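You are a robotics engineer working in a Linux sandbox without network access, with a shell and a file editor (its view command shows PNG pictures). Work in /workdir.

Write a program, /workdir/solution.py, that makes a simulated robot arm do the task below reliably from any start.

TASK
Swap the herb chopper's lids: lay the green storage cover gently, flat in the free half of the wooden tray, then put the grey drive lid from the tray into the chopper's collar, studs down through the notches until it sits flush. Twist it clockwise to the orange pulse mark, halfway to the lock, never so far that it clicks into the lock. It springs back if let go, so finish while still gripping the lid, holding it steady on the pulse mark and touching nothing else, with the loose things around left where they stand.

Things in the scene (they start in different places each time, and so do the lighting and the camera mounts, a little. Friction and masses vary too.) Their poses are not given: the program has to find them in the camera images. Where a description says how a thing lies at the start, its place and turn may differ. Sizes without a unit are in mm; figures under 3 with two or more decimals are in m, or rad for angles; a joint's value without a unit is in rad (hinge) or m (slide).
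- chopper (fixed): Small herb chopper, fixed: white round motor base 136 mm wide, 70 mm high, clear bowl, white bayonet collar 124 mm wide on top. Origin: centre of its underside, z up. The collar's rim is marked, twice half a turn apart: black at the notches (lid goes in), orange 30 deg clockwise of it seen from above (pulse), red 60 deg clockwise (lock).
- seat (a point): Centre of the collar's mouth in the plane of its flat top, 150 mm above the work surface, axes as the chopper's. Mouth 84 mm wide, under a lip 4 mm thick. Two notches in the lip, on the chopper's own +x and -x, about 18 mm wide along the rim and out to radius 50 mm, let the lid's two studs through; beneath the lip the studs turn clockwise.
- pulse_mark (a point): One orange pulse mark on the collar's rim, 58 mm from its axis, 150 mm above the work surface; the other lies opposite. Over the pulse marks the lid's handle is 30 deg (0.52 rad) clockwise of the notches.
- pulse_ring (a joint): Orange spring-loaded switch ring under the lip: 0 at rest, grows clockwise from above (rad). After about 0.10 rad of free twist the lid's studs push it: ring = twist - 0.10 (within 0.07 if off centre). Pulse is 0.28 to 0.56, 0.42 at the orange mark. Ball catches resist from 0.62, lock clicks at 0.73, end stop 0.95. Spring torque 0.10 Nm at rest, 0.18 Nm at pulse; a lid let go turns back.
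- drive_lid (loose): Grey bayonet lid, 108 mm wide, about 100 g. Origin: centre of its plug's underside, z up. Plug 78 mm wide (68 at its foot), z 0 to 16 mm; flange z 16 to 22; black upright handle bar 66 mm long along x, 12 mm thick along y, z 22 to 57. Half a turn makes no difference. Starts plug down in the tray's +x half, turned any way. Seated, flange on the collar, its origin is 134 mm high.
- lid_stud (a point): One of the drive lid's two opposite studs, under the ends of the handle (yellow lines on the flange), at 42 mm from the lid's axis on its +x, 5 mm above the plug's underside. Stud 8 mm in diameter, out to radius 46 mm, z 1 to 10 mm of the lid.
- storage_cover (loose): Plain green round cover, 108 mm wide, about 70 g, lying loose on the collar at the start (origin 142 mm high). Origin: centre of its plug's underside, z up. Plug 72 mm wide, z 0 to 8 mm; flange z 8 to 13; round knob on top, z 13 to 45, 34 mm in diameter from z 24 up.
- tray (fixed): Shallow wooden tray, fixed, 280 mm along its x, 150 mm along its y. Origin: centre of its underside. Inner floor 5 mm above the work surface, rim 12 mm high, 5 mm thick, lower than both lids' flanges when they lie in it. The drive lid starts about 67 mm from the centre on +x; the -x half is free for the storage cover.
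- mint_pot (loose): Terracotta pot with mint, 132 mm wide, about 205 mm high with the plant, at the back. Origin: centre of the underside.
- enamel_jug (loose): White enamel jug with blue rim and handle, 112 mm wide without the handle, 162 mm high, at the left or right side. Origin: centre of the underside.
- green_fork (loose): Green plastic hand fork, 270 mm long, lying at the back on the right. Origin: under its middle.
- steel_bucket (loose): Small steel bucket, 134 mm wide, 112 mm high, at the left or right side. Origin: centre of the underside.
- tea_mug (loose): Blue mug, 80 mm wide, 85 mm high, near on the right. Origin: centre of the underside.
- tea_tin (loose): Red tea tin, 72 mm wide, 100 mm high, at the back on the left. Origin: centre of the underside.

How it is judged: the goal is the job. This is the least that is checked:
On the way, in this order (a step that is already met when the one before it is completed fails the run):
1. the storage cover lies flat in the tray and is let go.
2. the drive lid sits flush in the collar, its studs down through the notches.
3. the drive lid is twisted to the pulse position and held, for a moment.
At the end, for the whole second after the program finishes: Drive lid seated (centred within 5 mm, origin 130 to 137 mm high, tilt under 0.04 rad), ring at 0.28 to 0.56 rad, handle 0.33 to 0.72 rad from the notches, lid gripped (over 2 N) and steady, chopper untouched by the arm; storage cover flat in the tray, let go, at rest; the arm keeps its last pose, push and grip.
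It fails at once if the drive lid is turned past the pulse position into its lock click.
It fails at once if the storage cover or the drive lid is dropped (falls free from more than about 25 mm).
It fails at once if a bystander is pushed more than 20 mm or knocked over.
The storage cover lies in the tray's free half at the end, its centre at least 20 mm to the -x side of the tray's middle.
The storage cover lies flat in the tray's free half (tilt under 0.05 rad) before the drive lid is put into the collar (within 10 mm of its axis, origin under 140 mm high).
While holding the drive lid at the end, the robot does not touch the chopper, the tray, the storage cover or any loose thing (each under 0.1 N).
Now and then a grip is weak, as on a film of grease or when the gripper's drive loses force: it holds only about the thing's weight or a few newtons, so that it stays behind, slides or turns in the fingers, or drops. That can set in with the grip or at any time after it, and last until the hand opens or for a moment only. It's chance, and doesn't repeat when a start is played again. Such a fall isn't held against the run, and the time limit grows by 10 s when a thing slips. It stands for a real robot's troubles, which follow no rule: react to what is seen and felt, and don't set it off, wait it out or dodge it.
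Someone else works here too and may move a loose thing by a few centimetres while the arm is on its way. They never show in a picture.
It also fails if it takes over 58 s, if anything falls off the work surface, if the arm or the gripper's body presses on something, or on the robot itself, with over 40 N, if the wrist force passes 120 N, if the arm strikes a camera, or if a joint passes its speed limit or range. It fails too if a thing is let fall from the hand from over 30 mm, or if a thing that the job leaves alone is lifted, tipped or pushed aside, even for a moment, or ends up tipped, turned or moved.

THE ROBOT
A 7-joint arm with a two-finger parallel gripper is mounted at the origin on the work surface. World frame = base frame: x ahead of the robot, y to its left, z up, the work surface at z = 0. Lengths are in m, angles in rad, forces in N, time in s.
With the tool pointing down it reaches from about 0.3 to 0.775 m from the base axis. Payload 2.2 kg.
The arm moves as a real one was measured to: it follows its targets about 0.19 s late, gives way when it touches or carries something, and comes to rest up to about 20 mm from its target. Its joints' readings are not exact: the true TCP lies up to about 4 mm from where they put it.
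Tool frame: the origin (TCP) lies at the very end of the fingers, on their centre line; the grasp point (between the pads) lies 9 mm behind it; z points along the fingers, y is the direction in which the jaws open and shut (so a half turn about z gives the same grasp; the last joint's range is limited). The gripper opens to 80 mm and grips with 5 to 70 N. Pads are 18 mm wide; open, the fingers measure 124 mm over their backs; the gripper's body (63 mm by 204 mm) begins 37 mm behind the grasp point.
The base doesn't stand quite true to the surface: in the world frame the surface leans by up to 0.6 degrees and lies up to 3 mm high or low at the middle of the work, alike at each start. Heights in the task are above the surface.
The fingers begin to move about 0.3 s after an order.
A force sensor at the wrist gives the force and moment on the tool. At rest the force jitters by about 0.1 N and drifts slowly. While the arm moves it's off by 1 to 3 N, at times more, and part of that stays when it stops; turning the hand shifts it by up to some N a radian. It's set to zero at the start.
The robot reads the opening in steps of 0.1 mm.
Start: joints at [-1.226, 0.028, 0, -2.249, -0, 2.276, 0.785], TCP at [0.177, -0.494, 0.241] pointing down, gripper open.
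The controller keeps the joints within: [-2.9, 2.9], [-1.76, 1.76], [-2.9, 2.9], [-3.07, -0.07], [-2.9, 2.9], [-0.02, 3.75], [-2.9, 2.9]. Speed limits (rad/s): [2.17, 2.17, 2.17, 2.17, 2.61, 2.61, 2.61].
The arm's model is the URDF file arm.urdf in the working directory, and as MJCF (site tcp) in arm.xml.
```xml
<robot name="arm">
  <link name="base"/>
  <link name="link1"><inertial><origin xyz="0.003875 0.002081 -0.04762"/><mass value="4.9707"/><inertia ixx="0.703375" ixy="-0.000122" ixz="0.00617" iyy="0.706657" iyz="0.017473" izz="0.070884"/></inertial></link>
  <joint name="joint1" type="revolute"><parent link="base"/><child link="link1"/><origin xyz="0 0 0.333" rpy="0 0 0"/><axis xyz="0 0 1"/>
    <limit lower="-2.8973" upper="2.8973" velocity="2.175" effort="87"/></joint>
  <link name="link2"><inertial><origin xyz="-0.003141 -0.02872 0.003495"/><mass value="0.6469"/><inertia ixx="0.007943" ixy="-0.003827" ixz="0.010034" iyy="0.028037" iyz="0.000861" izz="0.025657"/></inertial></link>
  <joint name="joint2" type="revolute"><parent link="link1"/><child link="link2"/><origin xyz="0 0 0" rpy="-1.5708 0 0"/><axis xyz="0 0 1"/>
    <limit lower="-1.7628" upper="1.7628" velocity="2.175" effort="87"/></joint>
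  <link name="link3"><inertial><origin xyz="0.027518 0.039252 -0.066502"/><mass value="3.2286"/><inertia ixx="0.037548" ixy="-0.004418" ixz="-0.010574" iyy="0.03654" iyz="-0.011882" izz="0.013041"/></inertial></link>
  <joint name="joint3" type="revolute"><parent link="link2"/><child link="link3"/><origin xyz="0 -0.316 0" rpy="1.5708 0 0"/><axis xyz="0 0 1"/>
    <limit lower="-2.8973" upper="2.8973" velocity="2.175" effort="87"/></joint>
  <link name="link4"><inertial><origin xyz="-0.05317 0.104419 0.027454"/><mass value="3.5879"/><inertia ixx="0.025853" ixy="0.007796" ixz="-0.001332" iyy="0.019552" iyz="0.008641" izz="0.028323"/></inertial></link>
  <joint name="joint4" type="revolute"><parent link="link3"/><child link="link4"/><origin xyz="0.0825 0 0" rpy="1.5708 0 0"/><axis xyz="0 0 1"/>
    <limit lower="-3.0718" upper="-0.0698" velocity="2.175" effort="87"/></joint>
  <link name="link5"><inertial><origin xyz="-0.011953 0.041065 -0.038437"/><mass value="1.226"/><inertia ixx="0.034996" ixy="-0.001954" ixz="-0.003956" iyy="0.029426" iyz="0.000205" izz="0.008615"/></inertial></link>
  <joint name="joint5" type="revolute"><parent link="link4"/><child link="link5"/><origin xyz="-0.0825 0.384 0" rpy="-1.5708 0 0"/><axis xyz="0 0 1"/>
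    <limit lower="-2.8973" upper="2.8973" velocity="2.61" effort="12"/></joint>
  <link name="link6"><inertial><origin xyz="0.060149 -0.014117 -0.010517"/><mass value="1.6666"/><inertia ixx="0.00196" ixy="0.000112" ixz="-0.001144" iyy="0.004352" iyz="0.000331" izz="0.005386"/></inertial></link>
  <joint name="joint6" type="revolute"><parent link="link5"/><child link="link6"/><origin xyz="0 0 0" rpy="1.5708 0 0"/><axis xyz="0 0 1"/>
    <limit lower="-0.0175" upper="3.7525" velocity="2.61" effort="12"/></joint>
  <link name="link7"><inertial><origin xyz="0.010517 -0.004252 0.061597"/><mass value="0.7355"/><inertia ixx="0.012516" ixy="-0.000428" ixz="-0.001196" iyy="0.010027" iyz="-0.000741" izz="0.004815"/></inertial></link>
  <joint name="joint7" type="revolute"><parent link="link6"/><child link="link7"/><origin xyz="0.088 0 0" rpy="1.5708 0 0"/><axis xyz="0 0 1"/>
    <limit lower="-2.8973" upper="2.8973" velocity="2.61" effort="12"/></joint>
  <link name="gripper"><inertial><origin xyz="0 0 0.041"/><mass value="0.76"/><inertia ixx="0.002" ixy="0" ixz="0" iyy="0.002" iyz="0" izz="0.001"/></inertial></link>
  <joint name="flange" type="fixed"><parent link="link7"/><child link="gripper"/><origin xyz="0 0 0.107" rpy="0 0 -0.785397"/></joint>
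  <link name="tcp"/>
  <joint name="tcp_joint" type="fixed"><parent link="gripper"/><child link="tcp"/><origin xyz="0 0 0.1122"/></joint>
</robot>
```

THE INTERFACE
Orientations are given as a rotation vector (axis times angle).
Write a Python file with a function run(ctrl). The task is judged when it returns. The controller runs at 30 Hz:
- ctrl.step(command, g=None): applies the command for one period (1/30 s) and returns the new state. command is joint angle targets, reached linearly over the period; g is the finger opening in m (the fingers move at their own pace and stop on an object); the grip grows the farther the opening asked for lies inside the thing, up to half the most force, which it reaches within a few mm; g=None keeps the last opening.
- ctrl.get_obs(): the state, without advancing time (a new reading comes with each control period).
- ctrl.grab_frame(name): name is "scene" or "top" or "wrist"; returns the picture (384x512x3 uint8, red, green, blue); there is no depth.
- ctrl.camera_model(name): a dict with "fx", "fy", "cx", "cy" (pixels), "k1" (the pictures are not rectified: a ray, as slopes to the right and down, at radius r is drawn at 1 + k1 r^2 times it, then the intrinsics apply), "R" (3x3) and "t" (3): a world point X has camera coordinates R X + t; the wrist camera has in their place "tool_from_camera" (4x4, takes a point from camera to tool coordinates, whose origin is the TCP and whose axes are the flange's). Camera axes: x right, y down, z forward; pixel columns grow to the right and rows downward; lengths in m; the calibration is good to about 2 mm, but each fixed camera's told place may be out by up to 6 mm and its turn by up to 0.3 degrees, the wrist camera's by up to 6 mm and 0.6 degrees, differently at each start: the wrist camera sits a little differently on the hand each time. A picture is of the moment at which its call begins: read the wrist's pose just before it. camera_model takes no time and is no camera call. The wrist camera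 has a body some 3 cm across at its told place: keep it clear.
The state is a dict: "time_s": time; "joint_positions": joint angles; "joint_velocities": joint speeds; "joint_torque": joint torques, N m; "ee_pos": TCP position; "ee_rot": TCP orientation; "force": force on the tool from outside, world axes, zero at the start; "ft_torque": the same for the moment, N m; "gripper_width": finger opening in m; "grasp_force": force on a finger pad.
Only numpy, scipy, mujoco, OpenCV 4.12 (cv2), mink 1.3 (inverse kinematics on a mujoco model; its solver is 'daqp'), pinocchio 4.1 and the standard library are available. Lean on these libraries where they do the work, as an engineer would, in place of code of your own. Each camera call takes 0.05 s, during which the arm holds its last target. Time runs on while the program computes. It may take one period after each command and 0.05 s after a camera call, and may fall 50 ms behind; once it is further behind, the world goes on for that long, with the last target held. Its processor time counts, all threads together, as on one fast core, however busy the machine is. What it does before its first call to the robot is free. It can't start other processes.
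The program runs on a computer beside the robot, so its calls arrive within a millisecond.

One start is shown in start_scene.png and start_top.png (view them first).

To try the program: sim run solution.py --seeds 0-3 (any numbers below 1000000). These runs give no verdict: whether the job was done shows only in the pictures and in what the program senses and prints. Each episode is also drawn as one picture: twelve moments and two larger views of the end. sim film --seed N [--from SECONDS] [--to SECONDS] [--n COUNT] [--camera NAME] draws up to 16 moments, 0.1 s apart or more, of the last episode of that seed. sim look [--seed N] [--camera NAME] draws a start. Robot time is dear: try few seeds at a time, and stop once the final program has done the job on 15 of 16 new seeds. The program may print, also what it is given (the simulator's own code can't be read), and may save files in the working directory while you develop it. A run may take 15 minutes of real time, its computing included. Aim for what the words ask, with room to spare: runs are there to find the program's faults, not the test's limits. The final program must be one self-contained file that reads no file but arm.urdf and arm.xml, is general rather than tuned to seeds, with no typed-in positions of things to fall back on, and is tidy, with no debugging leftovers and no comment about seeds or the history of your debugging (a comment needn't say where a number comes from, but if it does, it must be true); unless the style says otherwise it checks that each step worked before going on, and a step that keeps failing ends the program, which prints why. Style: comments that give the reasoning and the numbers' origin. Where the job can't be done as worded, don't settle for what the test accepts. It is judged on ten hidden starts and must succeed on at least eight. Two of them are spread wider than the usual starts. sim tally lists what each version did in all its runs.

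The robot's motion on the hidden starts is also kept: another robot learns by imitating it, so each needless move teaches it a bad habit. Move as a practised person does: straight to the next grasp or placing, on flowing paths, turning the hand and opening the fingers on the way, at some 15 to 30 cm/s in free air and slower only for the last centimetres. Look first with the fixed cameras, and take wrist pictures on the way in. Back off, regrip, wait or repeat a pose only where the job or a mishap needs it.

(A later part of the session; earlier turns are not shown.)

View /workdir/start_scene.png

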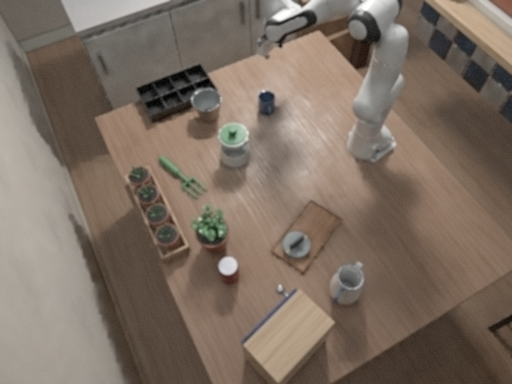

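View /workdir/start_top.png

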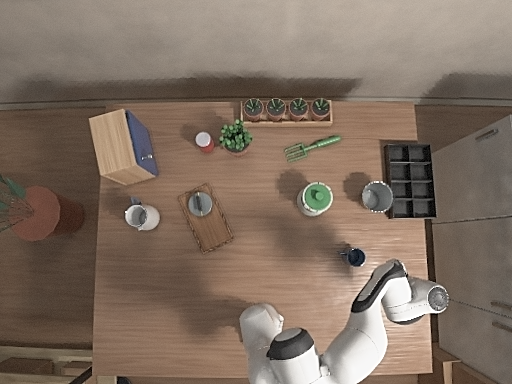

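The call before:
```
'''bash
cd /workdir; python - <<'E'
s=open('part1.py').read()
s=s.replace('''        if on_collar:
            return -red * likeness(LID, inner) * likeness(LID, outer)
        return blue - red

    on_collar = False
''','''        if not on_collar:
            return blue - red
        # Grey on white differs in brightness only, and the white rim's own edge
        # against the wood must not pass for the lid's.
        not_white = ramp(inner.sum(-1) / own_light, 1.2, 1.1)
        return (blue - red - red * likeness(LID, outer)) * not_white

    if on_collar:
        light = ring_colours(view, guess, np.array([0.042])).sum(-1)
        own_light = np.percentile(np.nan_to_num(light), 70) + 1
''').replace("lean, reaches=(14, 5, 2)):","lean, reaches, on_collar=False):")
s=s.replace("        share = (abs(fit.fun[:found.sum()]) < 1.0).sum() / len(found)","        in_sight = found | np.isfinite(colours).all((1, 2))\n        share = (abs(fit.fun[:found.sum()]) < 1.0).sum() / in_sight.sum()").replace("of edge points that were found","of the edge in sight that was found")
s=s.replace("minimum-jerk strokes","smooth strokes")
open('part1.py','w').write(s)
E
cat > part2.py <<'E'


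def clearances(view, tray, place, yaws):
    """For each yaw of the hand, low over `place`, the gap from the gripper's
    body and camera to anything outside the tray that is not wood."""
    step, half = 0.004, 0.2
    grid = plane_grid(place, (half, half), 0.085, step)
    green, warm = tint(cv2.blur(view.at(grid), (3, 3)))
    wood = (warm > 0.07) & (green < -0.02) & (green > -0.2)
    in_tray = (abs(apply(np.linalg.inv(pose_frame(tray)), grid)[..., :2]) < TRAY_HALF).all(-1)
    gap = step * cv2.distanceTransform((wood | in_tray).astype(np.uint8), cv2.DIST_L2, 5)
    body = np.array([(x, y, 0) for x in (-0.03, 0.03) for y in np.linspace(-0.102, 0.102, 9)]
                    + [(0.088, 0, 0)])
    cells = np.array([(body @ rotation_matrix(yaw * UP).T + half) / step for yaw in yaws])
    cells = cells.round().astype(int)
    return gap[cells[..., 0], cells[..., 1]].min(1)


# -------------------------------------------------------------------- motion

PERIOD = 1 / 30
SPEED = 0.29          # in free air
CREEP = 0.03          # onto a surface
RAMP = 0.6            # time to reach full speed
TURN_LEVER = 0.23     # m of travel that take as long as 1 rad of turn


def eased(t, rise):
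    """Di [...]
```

View /workdir/d/m.png

```text
seed 4: ran (15.71 s, 0.11 s of it while the program computed)
  peaks (forces smoothed over 0.04 s; joint_speed as a share of its limit): {'wrist_N': 9.63, 'joint_speed': 0.41}
  printed:
    twist 0.5121760759679699 0.5239914222398931
    d/r_188513503.pkl mount [-0.1  0.6 -3. ] 1.0
    0.1 *survey [ 551.3 -126. ] [ 554.4  140.9   27.  2565.6] [ 495.   146.5    0.  -331.6] lid in tray [58. 14.]
    3.3 *grip [ 1.2  0.5 11.6] 33.2 34.0 in tray [ 138.9 -238.8]
    6.5 *down [ 434.2  167.5   17.1 -586.6    0.7   -1.4] held [ -0.6  -0.1 -10.5   0.   -0.   -0. ]
    7.4 *stowed [17.3 -7.5  0.2] [-74.8   0.1]
    9.3 *grip [ 0.2 -0.8 13.6] 11.8 35.0 in tray [53.8 16. ]
    12.5 *down [ 1.8 -0.7  0.8  0.5 -2.8 -1.6] held [ -1.7  -0.1 -13.7   0.    6.2 -57.7]
    14.4 *end [   3.1   -0.8    1.1 -523.1  -22.5   21.1] F [1.9 0.8 0.4] T [ -16.3 -596.9  213.5] 35.0 11.8
seed 4 drawn, picture: /workdir/pics/film_10_4.png
1 run
0.05 *survey [ 551.3 -126. ] [ 554.4  140.9   27.  2565.6] [ 495.   146.5    0.  -331.6] lid in tray [58. 14.]
1.82 meas storage cover [ 562.  -129.3  152.8    0.   -25.2   21.2]
1.82 collar [ 560.3 -131.   150.4 2525.8    0.     0. ]
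2.11 meas storage cover [ 559.6 -129.1  152.8    0.    -2.6   10.1]
2.11 collar [ 558.3 -130.   150.6 2526.8    0.     0. ]
2.39 meas storage cover [ 558.1 -128.3  153.4    0.    -5.4    5. ]
2.39 collar [ 557.1 -128.9  150.9 2528.     0.     0. ]
3.33 *grip [ 1.2  0.5 11.6] 33.2 34.0 in tray [ 138.9 -238.8]
3.91 held [ -0.7   0.  -10.8   0.   -0.   -0. ] None
3.91 meas drive lid [ 566.9  144.3   22.6 2574.4  -47.1   16. ]
4.29 held [ -0.7   0.1 -10.7   0.   -0.   -0. ] None
4.29 meas drive lid [ 566.3  142.2   24.2 2574.4  -24.4    9.3]
4.67 held [ -0.6  -0.  -10.7   0.   -0.   -0. ] None
4.67 meas drive lid [ 564.9  140.6   23.9 2583.1   -8.7   15.6]
5.06 held [ -0.6  -0.  -10.7   0.   -0.   -0. ] None
5.06 meas drive lid [ 562.7  138.3   25.7 2583.1   -4.4   18.7]
5.44 held [ -0.6  -0.1 -10.7   0.   -0.   -0. ] None
5.44 meas drive lid [ 562.   138.5   26.5 2583.1  -23.4   33.4]
5.83 held [ -0.6  -0.1 -10.5   0.   -0.   -0. ] None
5.83 meas drive lid [ 562.2  138.9   29.3 2583.1  -65.1   23.2]
6.49 *down [ 434.2  167.5   17.1 -586.6    0.7   -1.4] held [ -0.6  -0.1 -10.5   0.   -0.   -0. ]
7.44 meas storage cover [ 435.   167.7   17.3 -586.6   -7.5    0.2]
7.44 *stowed [17.3 -7.5  0.2] [-74.8   0.1]
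7.62 meas drive lid [ 561.8  139.1   27.4 2574.4  -50.3   12.8]
7.91 meas drive lid [ 561.7  138.9   24.5 2565.6   19.2    6.4]
8.19 meas drive lid [ 561.8  140.    25.3 2583.1    3.5    5.3]
8.47 meas drive lid [ 561.6  141.7   25.6 2583.1   -5.6    3.4]
9.34 *grip [ 0.2 -0.8 13.6] 11.8 35.0 in tray [53.8 16. ]
9.93 held [ -1.   -0.  -13.8   0.    0.   -0. ] None
10.34 held [ -1.    0.1 -13.7   0.    0.   -0. ] None
10.72 held [ -1.   -0.  -13.8   0.    0.   -0. ] None
11.11 held [ -1.   -0.  -13.8   0.    0.   -0. ] None
11.49 held [ -1.7  -0.1 -13.7   0.    6.2 -57.7] None
12.53 *down [ 1.8 -0.7  0.8  0.5 -2.8 -1.6] held [ -1.7  -0.1 -13.7   0.    6.2 -57.7]
14.41 *end [   3.1   -0.8    1.1 -523.1  -22.5   21.1] F [1.9 0.8 0.4] T [ -16.3 -596.9  213.5] 35.0 11.8
0.28 [  177.3  -493.7   238.  -1226. ] err [-1.2 -1.1 -3.9 -3.1 -0.   0. ] v1 F [-0.1 -0.1 -0.6] 0.01 w80.5 g0.0
0.41 [  180.8  -489.5   242.1 -1214.8] err [ -4.8  -4.   -8.9 -11.1   5.5   2.1] v109 F [-2.4 -0.2  0.7] -0.03 w80.5 g0.0
0.54 [  200.5  -474.5   250.3 -1166.4] err [-1.1 -4.6 -1.7 -5.4  2.9  1.6] v241 F [-1.2 -1.  -0.7] 0.00 w80.5 g0.0
0.68 [  227.4  -448.5   256.4 -1096.9] err [ 2.  -2.   4.4  0.3 -2.5 -0.5] v301 F [ 0.6 -0.8  2. ] 0.00 w80.5 g0.0
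0.81 [  252.5  -418.3   256.  -1023.1] err [-0.3  1.3  4.   0.8  0.2  1.3] v284 F [ 0.6 -0.1  2.1] -0.00 w80.5 g0.0
0.94 [ 276.9 -391.3  252.7 -950.4] err [-3.5  1.1  0.7 -0.3  1.1  2.2] v273 F [ 0.2  1.2 -1.2] -0.01 w80.5 g0.0
1.07 [ 304.1 -365.5  250.7 -874. ] err [-3.9 -0.2 -1.3  2.3  1.3  2.9] v288 F [0.9 1.  1. ] 0.00 w80.5 g0.0
1.21 [ 333.3 -338.6  250.9 -799.5] err [-2.2 -0.4 -1.1  3.   1.2  3.3] v303 F [-0.2 -0.8 -0.3] -0.00 w80.5 g0.0
1.34 [ 361.7 -310.1  251.8 -726.1] err [-1.4  1.  -0.2  2.5 -0.2  2.1] v298 F [ 1.6 -0.2  0.1] -0.00 w80.5 g0.0
1.48 [ 389.3 -282.7  253.1 -652.9] err [-1.4  1.3  1.1  1.9 -2.4 -0.8] v288 F [ 0.6 -0.  -2.7] -0.00 w80.5 g0.0
1.61 [ 416.5 -256.2  253.3 -579.5] err [-1.7  0.6  1.3  1.5 -3.4 -3. ] v285 F [-0.4 -1.4  0.4] -0.00 w80.5 g0.0
1.74 [ 444.2 -229.7  252.2 -505.3] err [-1.6  0.1  0.2  1.9 -2.7 -2.6] v289 F [ 0.2 -0.6 -1. ] -0.00 w80.5 g0.0
1.93 [ 484.4 -190.6  251.3 -402.7] err [ 0.7  1.9 -0.7  2.9 -1.2 -0.8] v312 F [ 2.  -0.4  0.8] 0.02 w80.5 g0.0
2.06 [ 514.6 -165.   249.9 -336.2] err [-0.5  2.3 -1.  -2.7 -0.7 -0.6] v295 F [1.2 0.9 1.7] 0.01 w80.1 g0.0
2.24 [ 549.3 -139.7  239.3 -259.7] err [-0.   2.1  0.3 -1.   0.4  2.3] v194 F [0.8 0.4 1.1] 0.00 w65.1 g0.0
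2.42 [ 561.2 -128.2  210.7 -226.8] err [2.4 1.9 1.9 0.7 0.8 3.3] v188 F [ 0.9 -0.1  0.3] 0.01 w62.0 g0.0
2.56 [ 562.5 -127.3  188.7 -224.6] err [ 3.1  1.7 -0.1  0.2  0.6  2.2] v139 F [ 0.5 -0.8 -0.9] 0.00 w62.0 g0.0
2.69 [ 561.  -127.   175.2 -224.7] err [ 2.6  1.4 -1.5  0.1  0.5  1.8] v84 F [ 0.3  0.3 -0.1] -0.00 w62.0 g0.0
2.83 [ 559.9 -126.7  167.4 -224.6] err [ 1.9  1.5 -1.1  0.2  0.2  0.6] v47 F [0.5 0.2 0. ] 0.00 w62.0 g0.0
2.96 [ 559.5 -126.7  165.1 -224.7] err [ 1.5  1.6 -0.4  0.1 -0.  -0.6] v2 F [ 0.7  0.2 -0. ] -0.00 w62.0 g0.0
3.09 [ 559.5 -126.9  165.1 -225. ] err [ 1.4  1.4 -0.3 -0.2 -0.  -0.6] v3 F [ 0.3 -0.   0.1] 0.00 w55.8 g0.0
3.23 [ 559.4 -127.5  165.1 -226.1] err [ 1.3  0.8 -0.3 -1.3 -0.  -0.5] v4 F [0.7 0.2 0.2] 0.00 w42.9 g0.0
3.36 [ 559.3 -127.8  165.1 -226.6] err [ 1.2  0.5 -0.4 -1.8 -0.  -0.5] v1 F [0.6 0.2 0.3] 0.01 w33.0 g35.0
3.49 [ 559.4 -127.8  165.3 -226.6] err [ 1.3  0.5 -0.7 -1.8 -0.1 -0.9] v7 F [ 0.7  0.2 -1.1] -0.00 w33.0 g35.0
3.62 [ 558.8 -127.6  171.5 -226.6] err [ 0.7  0.6 -3.2 -1.8 -0.2 -1.4] v79 F [ 0.4  0.7 -1.9] -0.00 w33.0 g35.0
3.76 [ 557.5 -127.3  188.3 -226.6] err [-0.6  0.9 -4.7 -1.7  0.  -0.3] v146 F [ 0.3  0.5 -0.5] -0.00 w33.0 g35.0
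3.94 [ 554.8 -123.9  209.5 -227.1] err [-0.5 -2.4  0.4  6.  -0.1 -0.7] v99 F [ 0.5 -1.9  0.1] 0.01 w33.0 g35.0
4.08 [ 548.7 -108.9  213.1 -243.2] err [ 0.5 -4.5  3.2 10.7 -0.1 -0.5] v163 F [ 0.3 -0.9 -1.2] 0.01 w33.0 g35.0
4.21 [ 538.3  -80.1  210.7 -278.5] err [ 0.8 -4.8  1.7 10.   0.5  3.1] v268 F [ 1.4 -1.2 -1. ] 0.01 w33.0 g35.0
4.39 [ 517.7  -27.2  206.8 -340.9] err [ 0.2 -0.3 -1.9  6.9  0.2  4.2] v321 F [-0.   0.3 -1.6] 0.01 w33.0 g35.0
4.53 [ 502.1    8.4  207.3 -382.8] err [-0.5 -0.4 -1.5  8.9 -0.1  3.4] v277 F [ 0.7  0.7 -1.1] 0.00 w33.0 g35.0
4.71 [ 481.4   54.6  209.9 -450.3] err [-0.6 -3.2  1.2  1.9 -0.   0. ] v283 F [ 1.5 -1.8 -0.8] -0.01 w33.0 g35.0
4.84 [ 465.6   91.3  210.3 -493.6] err [-1.3 -1.6  1.6  2.5  0.2 -0.9] v286 F [1.6 1.1 1.4] 0.00 w33.0 g35.0
4.97 [ 450.2  120.2  208.8 -534.3] err [-1.2 -0.9  0.8  2.5 -0.  -0. ] v225 F [-0.6  0.3 -0.1] -0.01 w33.0 g35.0
5.16 [ 436.   150.6  194.9 -576.6] err [-2.2  0.2  0.3 -2.4 -0.8  2.2] v187 F [-0.2  1.6 -0.1] 0.00 w33.0 g35.0
5.29 [ 431.9  161.1  172.9 -587.4] err [-2.4  1.4  2.4 -2.4 -1.2  3.2] v201 F [-0.   1.1  0.9] -0.01 w33.0 g35.0
5.47 [ 432.1  163.4  126.8 -588.3] err [-1.3  1.7  4.6 -1.7  0.5 -1.1] v274 F [ 0.4 -0.5 -1. ] 0.00 w33.0 g35.0
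5.61 [ 431.9  163.3   89.4 -588.3] err [-1.5  1.1  2.3 -1.7  0.4 -0.7] v262 F [ 0.9 -0.2 -1.2] -0.00 w33.0 g35.0
5.74 [ 433.   165.9   61.6 -586.8] err [-1.2 -0.9  0.2 -0.2  0.2 -0.4] v175 F [ 1.4 -0.3 -0.9] 0.01 w33.0 g35.0
5.92 [ 435.3  167.4   42.8 -586.7] err [ 0.9 -0.3 -1.9 -0.1  0.7 -1.4] v66 F [ 0.1 -0.7 -1.3] -0.01 w33.0 g35.0
6.06 [ 435.6  167.6   37.5 -586.6] err [ 1.2 -0.2 -2.1 -0.   0.4 -0.7] v29 F [ 0.8  0.4 -1. ] -0.00 w33.0 g35.0
6.19 [ 435.   167.3   34.5 -586.7] err [ 0.6 -0.5 -1.  -0.1  0.3 -0.3] v20 F [ 0.   0.2 -0.5] 0.00 w33.0 g35.0
6.33 [ 434.6  167.2   31.7 -586.6] err [ 0.2 -0.6  0.2 -0.1  0.4 -0.7] v23 F [-0.1 -0.2 -0.4] -0.00 w33.0 g35.0
6.46 [ 434.6  167.2   28.1 -586.6] err [ 0.2 -0.6  0.6 -0.1  0.5 -0.8] v30 F [-0.  -0.2 -0.7] -0.00 w33.0 g35.0
6.59 [ 435.4  167.6   27.7 -586.5] err [ 0.6  0.3  0.   0.   1.4 -3.2] v4 F [-0.8 -0.2  3.6] -0.01 w33.0 g35.0
6.72 [ 435.4  167.6   27.7 -586.5] err [ 0.6  0.3  0.   0.1  1.4 -3.2] v1 F [-0.5 -0.4  4.4] -0.00 w33.0 g35.0
6.86 [ 435.2  167.5   27.6 -586.5] err [ 0.4  0.2 -0.1  0.1  1.1 -2.5] v7 F [ 0.3 -0.   0.1] -0.00 w36.5 g0.0
6.99 [ 434.8  167.3   27.4 -586.5] err [ 0.   0.1 -0.2  0.1  0.4 -0.5] v1 F [ 0.5 -0.2  0.1] 0.00 w48.8 g0.0
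7.12 [ 434.9  167.4   28.  -586.6] err [ 0.2  0.1 -0.8  0.   0.4 -0.7] v14 F [ 0.4 -0.4 -1. ] -0.00 w60.2 g0.0
7.26 [ 436.3  167.9   36.2 -586.5] err [ 1.5  0.6 -2.3  0.1  0.4 -0.7] v97 F [ 0.1  0.3 -1. ] -0.00 w61.9 g0.0
7.39 [ 437.4  168.3   56.9 -586.5] err [ 2.7  1.  -3.4  0.1  0.7 -1.4] v188 F [ 0.4 -0.4 -0.9] 0.00 w62.0 g0.0
7.58 [ 436.3  167.9   97.3 -586.5] err [ 1.5  0.6 -1.5  0.1 -0.   0.3] v212 F [-0.2 -0.1  1.5] -0.01 w62.0 g0.0
7.76 [ 440.3  167.1  123.3 -589.3] err [-2.4  1.6  1.1 -4.4  0.3  0.9] v99 F [-0.5 -0.6  1.4] -0.02 w61.6 g0.0
7.94 [ 465.7  161.7  128.1 -582.2] err [-6.   1.9  1.7  3.7  7.4 -1.6] v186 F [-1.6  2.7 -0.6] 0.00 w46.3 g0.0
8.07 [ 498.6  153.3  128.6 -585.9] err [-4.6  0.4  2.5 -5.  -1.5 -0.2] v261 F [ 0.3 -0.5 -0.2] 0.00 w40.5 g0.0
8.26 [ 539.3  144.   115.6 -582.4] err [-2.4  0.6  2.  -2.4 -6.9  4.3] v233 F [ 2.  -0.   1.5] 0.00 w40.0 g0.0
8.39 [ 556.6  140.3   94.  -574.6] err [-0.6  0.1  1.  -1.7 -0.8  4.5] v203 F [-0.1  0.4 -0. ] 0.01 w40.0 g0.0
8.57 [ 562.6  139.2   63.7 -561.7] err [ 0.8 -0.8 -0.3 -3.2 -0.4  2.8] v137 F [-0.8 -0.1 -1.5] 0.02 w40.0 g0.0
8.71 [ 562.3  139.6   50.6 -561. ] err [ 0.6 -1.1 -0.7 -2.5 -0.2  1.9] v81 F [ 0.4  0.2 -0.3] -0.00 w40.0 g0.0
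8.84 [ 561.9  140.7   42.5 -559.1] err [ 0.4 -1.  -0.4 -0.6  0.   1.1] v51 F [ 0.1  0.3 -0.4] 0.01 w40.0 g0.0
8.97 [ 561.8  140.7   39.2 -558.9] err [ 0.3 -0.9 -0.4 -0.4  0.2  0.4] v7 F [ 0.2 -0.1 -0.3] 0.00 w40.0 g0.0
9.11 [ 561.8  140.8   39.2 -558.8] err [ 0.3 -0.9 -0.4 -0.3  0.2  0.4] v1 F [ 0.5 -0.2  0.7] 0.01 w33.8 g0.0
9.24 [ 561.8  140.7   39.2 -558.8] err [ 0.2 -0.9 -0.4 -0.3  0.2  0.4] v1 F [ 0.5 -0.1  0.4] 0.00 w21.0 g0.0
9.38 [ 561.8  140.9   39.2 -558.6] err [ 0.2 -0.8 -0.4 -0.1  0.2  0.4] v1 F [ 0.1 -0.3  2.6] -0.00 w11.8 g35.0
9.51 [ 561.9  140.9   39.4 -558.6] err [ 0.3 -0.8 -0.5 -0.1  0.3  0.1] v3 F [ 0.1 -0.3 -0.4] -0.00 w11.8 g35.0
9.64 [ 562.5  141.5   42.5 -557.9] err [ 0.9 -0.2 -2.9  0.6  0.6 -1.2] v47 F [ 0.8  0.  -1.4] 0.00 w11.8 g35.0
9.78 [ 563.5  142.1   56.8 -557.3] err [ 2.   0.5 -5.4  1.2  0.7 -1.4] v149 F [ 0.3 -0.3 -1.5] -0.01 w11.8 g35.0
9.96 [ 563.6  142.2  100.1 -557.2] err [ 2.1  0.5 -4.6  1.3  0.3  0.1] v274 F [-1.  -1.7 -2.3] -0.00 w11.8 g35.0
10.09 [ 562.8  141.9  141.8 -557.2] err [ 1.1  0.3 -1.2  1.3  0.4 -0.6] v304 F [-0.7 -0.3 -1.4] 0.01 w11.8 g35.0
10.22 [ 560.3  141.1  177.4 -557.5] err [-2.   0.8 -1.1  1.2  0.2  0.3] v241 F [0.6 2.  0.7] 0.01 w11.8 g35.0
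10.41 [ 558.5  129.3  209.6 -564.2] err [-3.8  2.8 -1.  -2.7 -0.6  4. ] v181 F [-0.8  1.3 -1. ] 0.00 w11.8 g35.0
10.54 [ 560.2  105.7  220.3 -569.5] err [-1.6  3.7  0.7 -3.1 -0.4  3.6] v216 F [-0.5  0.9 -0.5] 0.00 w11.8 g35.0
10.68 [ 561.2   71.1  221.9 -575.1] err [ 0.   3.8  1.2 -1.5 -0.3  3.2] v285 F [-0.5  0.6  0.1] -0.00 w11.8 g35.0
10.86 [ 559.9   14.   220.6 -585.6] err [-0.3 -0.2 -0.1 -1.3 -0.1  3.3] v306 F [ 0.2 -0.  -1.3] -0.01 w11.8 g35.0
10.99 [ 558.6  -23.9  220.4 -593.4] err [-1.   0.6 -0.4 -1.2  0.   3.5] v274 F [ 0.9  1.5 -1.5] -0.00 w11.8 g35.0
11.18 [ 556.6  -74.2  221.7 -601.7] err [-2.2  2.1  0.9  1.1 -0.1 -0.3] v281 F [ 0.3 -1.5 -0.5] 0.00 w11.8 g35.0
11.31 [ 556.2 -105.6  222.5 -608.1] err [-2.1  0.2  1.7  0.7 -0.9 -3.9] v204 F [-0.4 -1.1 -0.9] -0.00 w11.8 g35.0
11.44 [ 556.5 -124.6  221.6 -611.9] err [-1.5 -1.5  1.1  0.4 -0.8 -2.7] v106 F [ 0.4 -0.5  0. ] 0.00 w11.8 g35.0
11.62 [ 557.3 -131.7  207.5 -614.1] err [-0.7 -2.3  0.2 -0.5  0.4  3.6] v111 F [-0.  -0.6 -1.2] -0.00 w11.8 g35.0
11.76 [ 558.4 -131.4  194.  -613.5] err [-0.2 -1.6 -0.4  0.1 -5.5 -4.2] v84 F [ 0.5  0.9 -2.2] 0.00 w11.8 g35.0
11.89 [ 559.  -130.3  188.4 -612.1] err [-0.3 -0.1 -0.4  1.4 -3.  -1.2] v24 F [-0.1 -0.3 -0.4] -0.00 w11.8 g35.0
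12.03 [ 558.9 -130.2  185.3 -612.5] err [-0.3 -0.   0.4  1.  -1.5  2.8] v25 F [ 0.2 -0.2 -0.7] -0.00 w11.8 g35.0
12.16 [ 559.6 -130.4  181.6 -612.6] err [ 0.3 -0.2  0.8  1.  -1.8  2.2] v29 F [ 0.1  0.2 -0.3] -0.00 w11.8 g35.0
12.29 [ 560.4 -130.6  177.4 -612.7] err [ 1.1 -0.4  0.6  0.9 -2.1  1.2] v33 F [ 0.1  0.2 -1.1] -0.00 w11.8 g35.0
12.43 [ 560.5 -130.7  172.8 -612.9] err [ 1.3 -0.5 -0.   0.6 -2.2  1.4] v34 F [ 0.  -0.1 -0.9] -0.00 w11.8 g35.0
12.56 [ 561.3 -130.9  171.4 -613.4] err [ 0.3 -0.1  0.   0.1 -2.9 -2.9] v8 F [-0.6  0.2  2.6] -0.02 w11.8 g35.0
12.69 [ 561.4 -130.9  171.3 -613.6] err [ 0.4 -0.  -0.1  0.8 -2.9 -4.1] v2 F [-0.6  0.3  3.1] -0.01 w11.8 g35.0
12.82 [ 561.6 -130.6  171.4 -623.8] err [ 0.6  0.2  0.   7.5  0.6 -5.2] v5 F [0.8 0.3 1.8] 0.03 w11.8 g35.0
12.96 [ 561.8 -130.1  171.5 -670.2] err [ 0.8  0.8  0.1 11.6  4.7 -6.4] v4 F [0.2 0.8 2.6] 0.05 w11.8 g35.0
13.09 [ 561.8 -130.3  171.5 -757.2] err [ 0.7  0.6  0.1 12.1  4.9 -6.5] v6 F [ 0.7 -1.9  1.5] 0.18 w11.8 g35.0
13.22 [ 561.6 -131.1  171.5 -867.5] err [ 0.6 -0.3  0.1 13.6  5.  -6.6] v3 F [ 2.8 -1.3 -1.3] 0.23 w11.8 g35.0
13.36 [ 561.6 -131.3  171.4 -979.4] err [ 0.5 -0.5  0.1 12.2  5.  -6.5] v0 F [-0.2  0.4  0.2] 0.34 w11.8 g35.1
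13.49 [  561.5  -131.3   171.4 -1068. ] err [ 0.5 -0.4  0.   7.7  5.1 -6.2] v1 F [ 0.8 -1.5  0.8] 0.31 w11.8 g35.1
13.62 [  561.5  -131.5   171.5 -1122. ] err [ 0.5 -0.7  0.1  0.5  4.5 -5. ] v4 F [ 1.7 -0.6 -0.1] 0.24 w11.8 g35.0
13.76 [  561.6  -131.7   171.6 -1137.7] err [ 0.6 -0.8  0.2 -1.   0.1 -0.4] v1 F [1.8 0.5 0.3] 0.24 w11.8 g35.1
13.89 [  561.7  -131.7   171.6 -1137.6] err [ 0.6 -0.8  0.2 -0.5 -1.   0.2] v0 F [1.9 0.7 0.4] 0.21 w11.8 g35.0
14.03 [  561.7  -131.7   171.6 -1137.6] err [ 0.6 -0.8  0.2 -0.5 -1.   0.2] v1 F [1.8 0.7 0.4] 0.21 w11.8 g35.0
14.16 [  561.7  -131.7   171.6 -1137.6] err [ 0.6 -0.8  0.2 -0.4 -1.   0.2] v0 F [1.9 0.7 0.4] 0.21 w11.8 g35.0
14.29 [  561.7  -131.7   171.6 -1137.6] err [ 0.6 -0.8  0.2 -0.4 -1.   0.2] v1 F [1.8 0.6 0.3] 0.22 w11.8 g35.0
```

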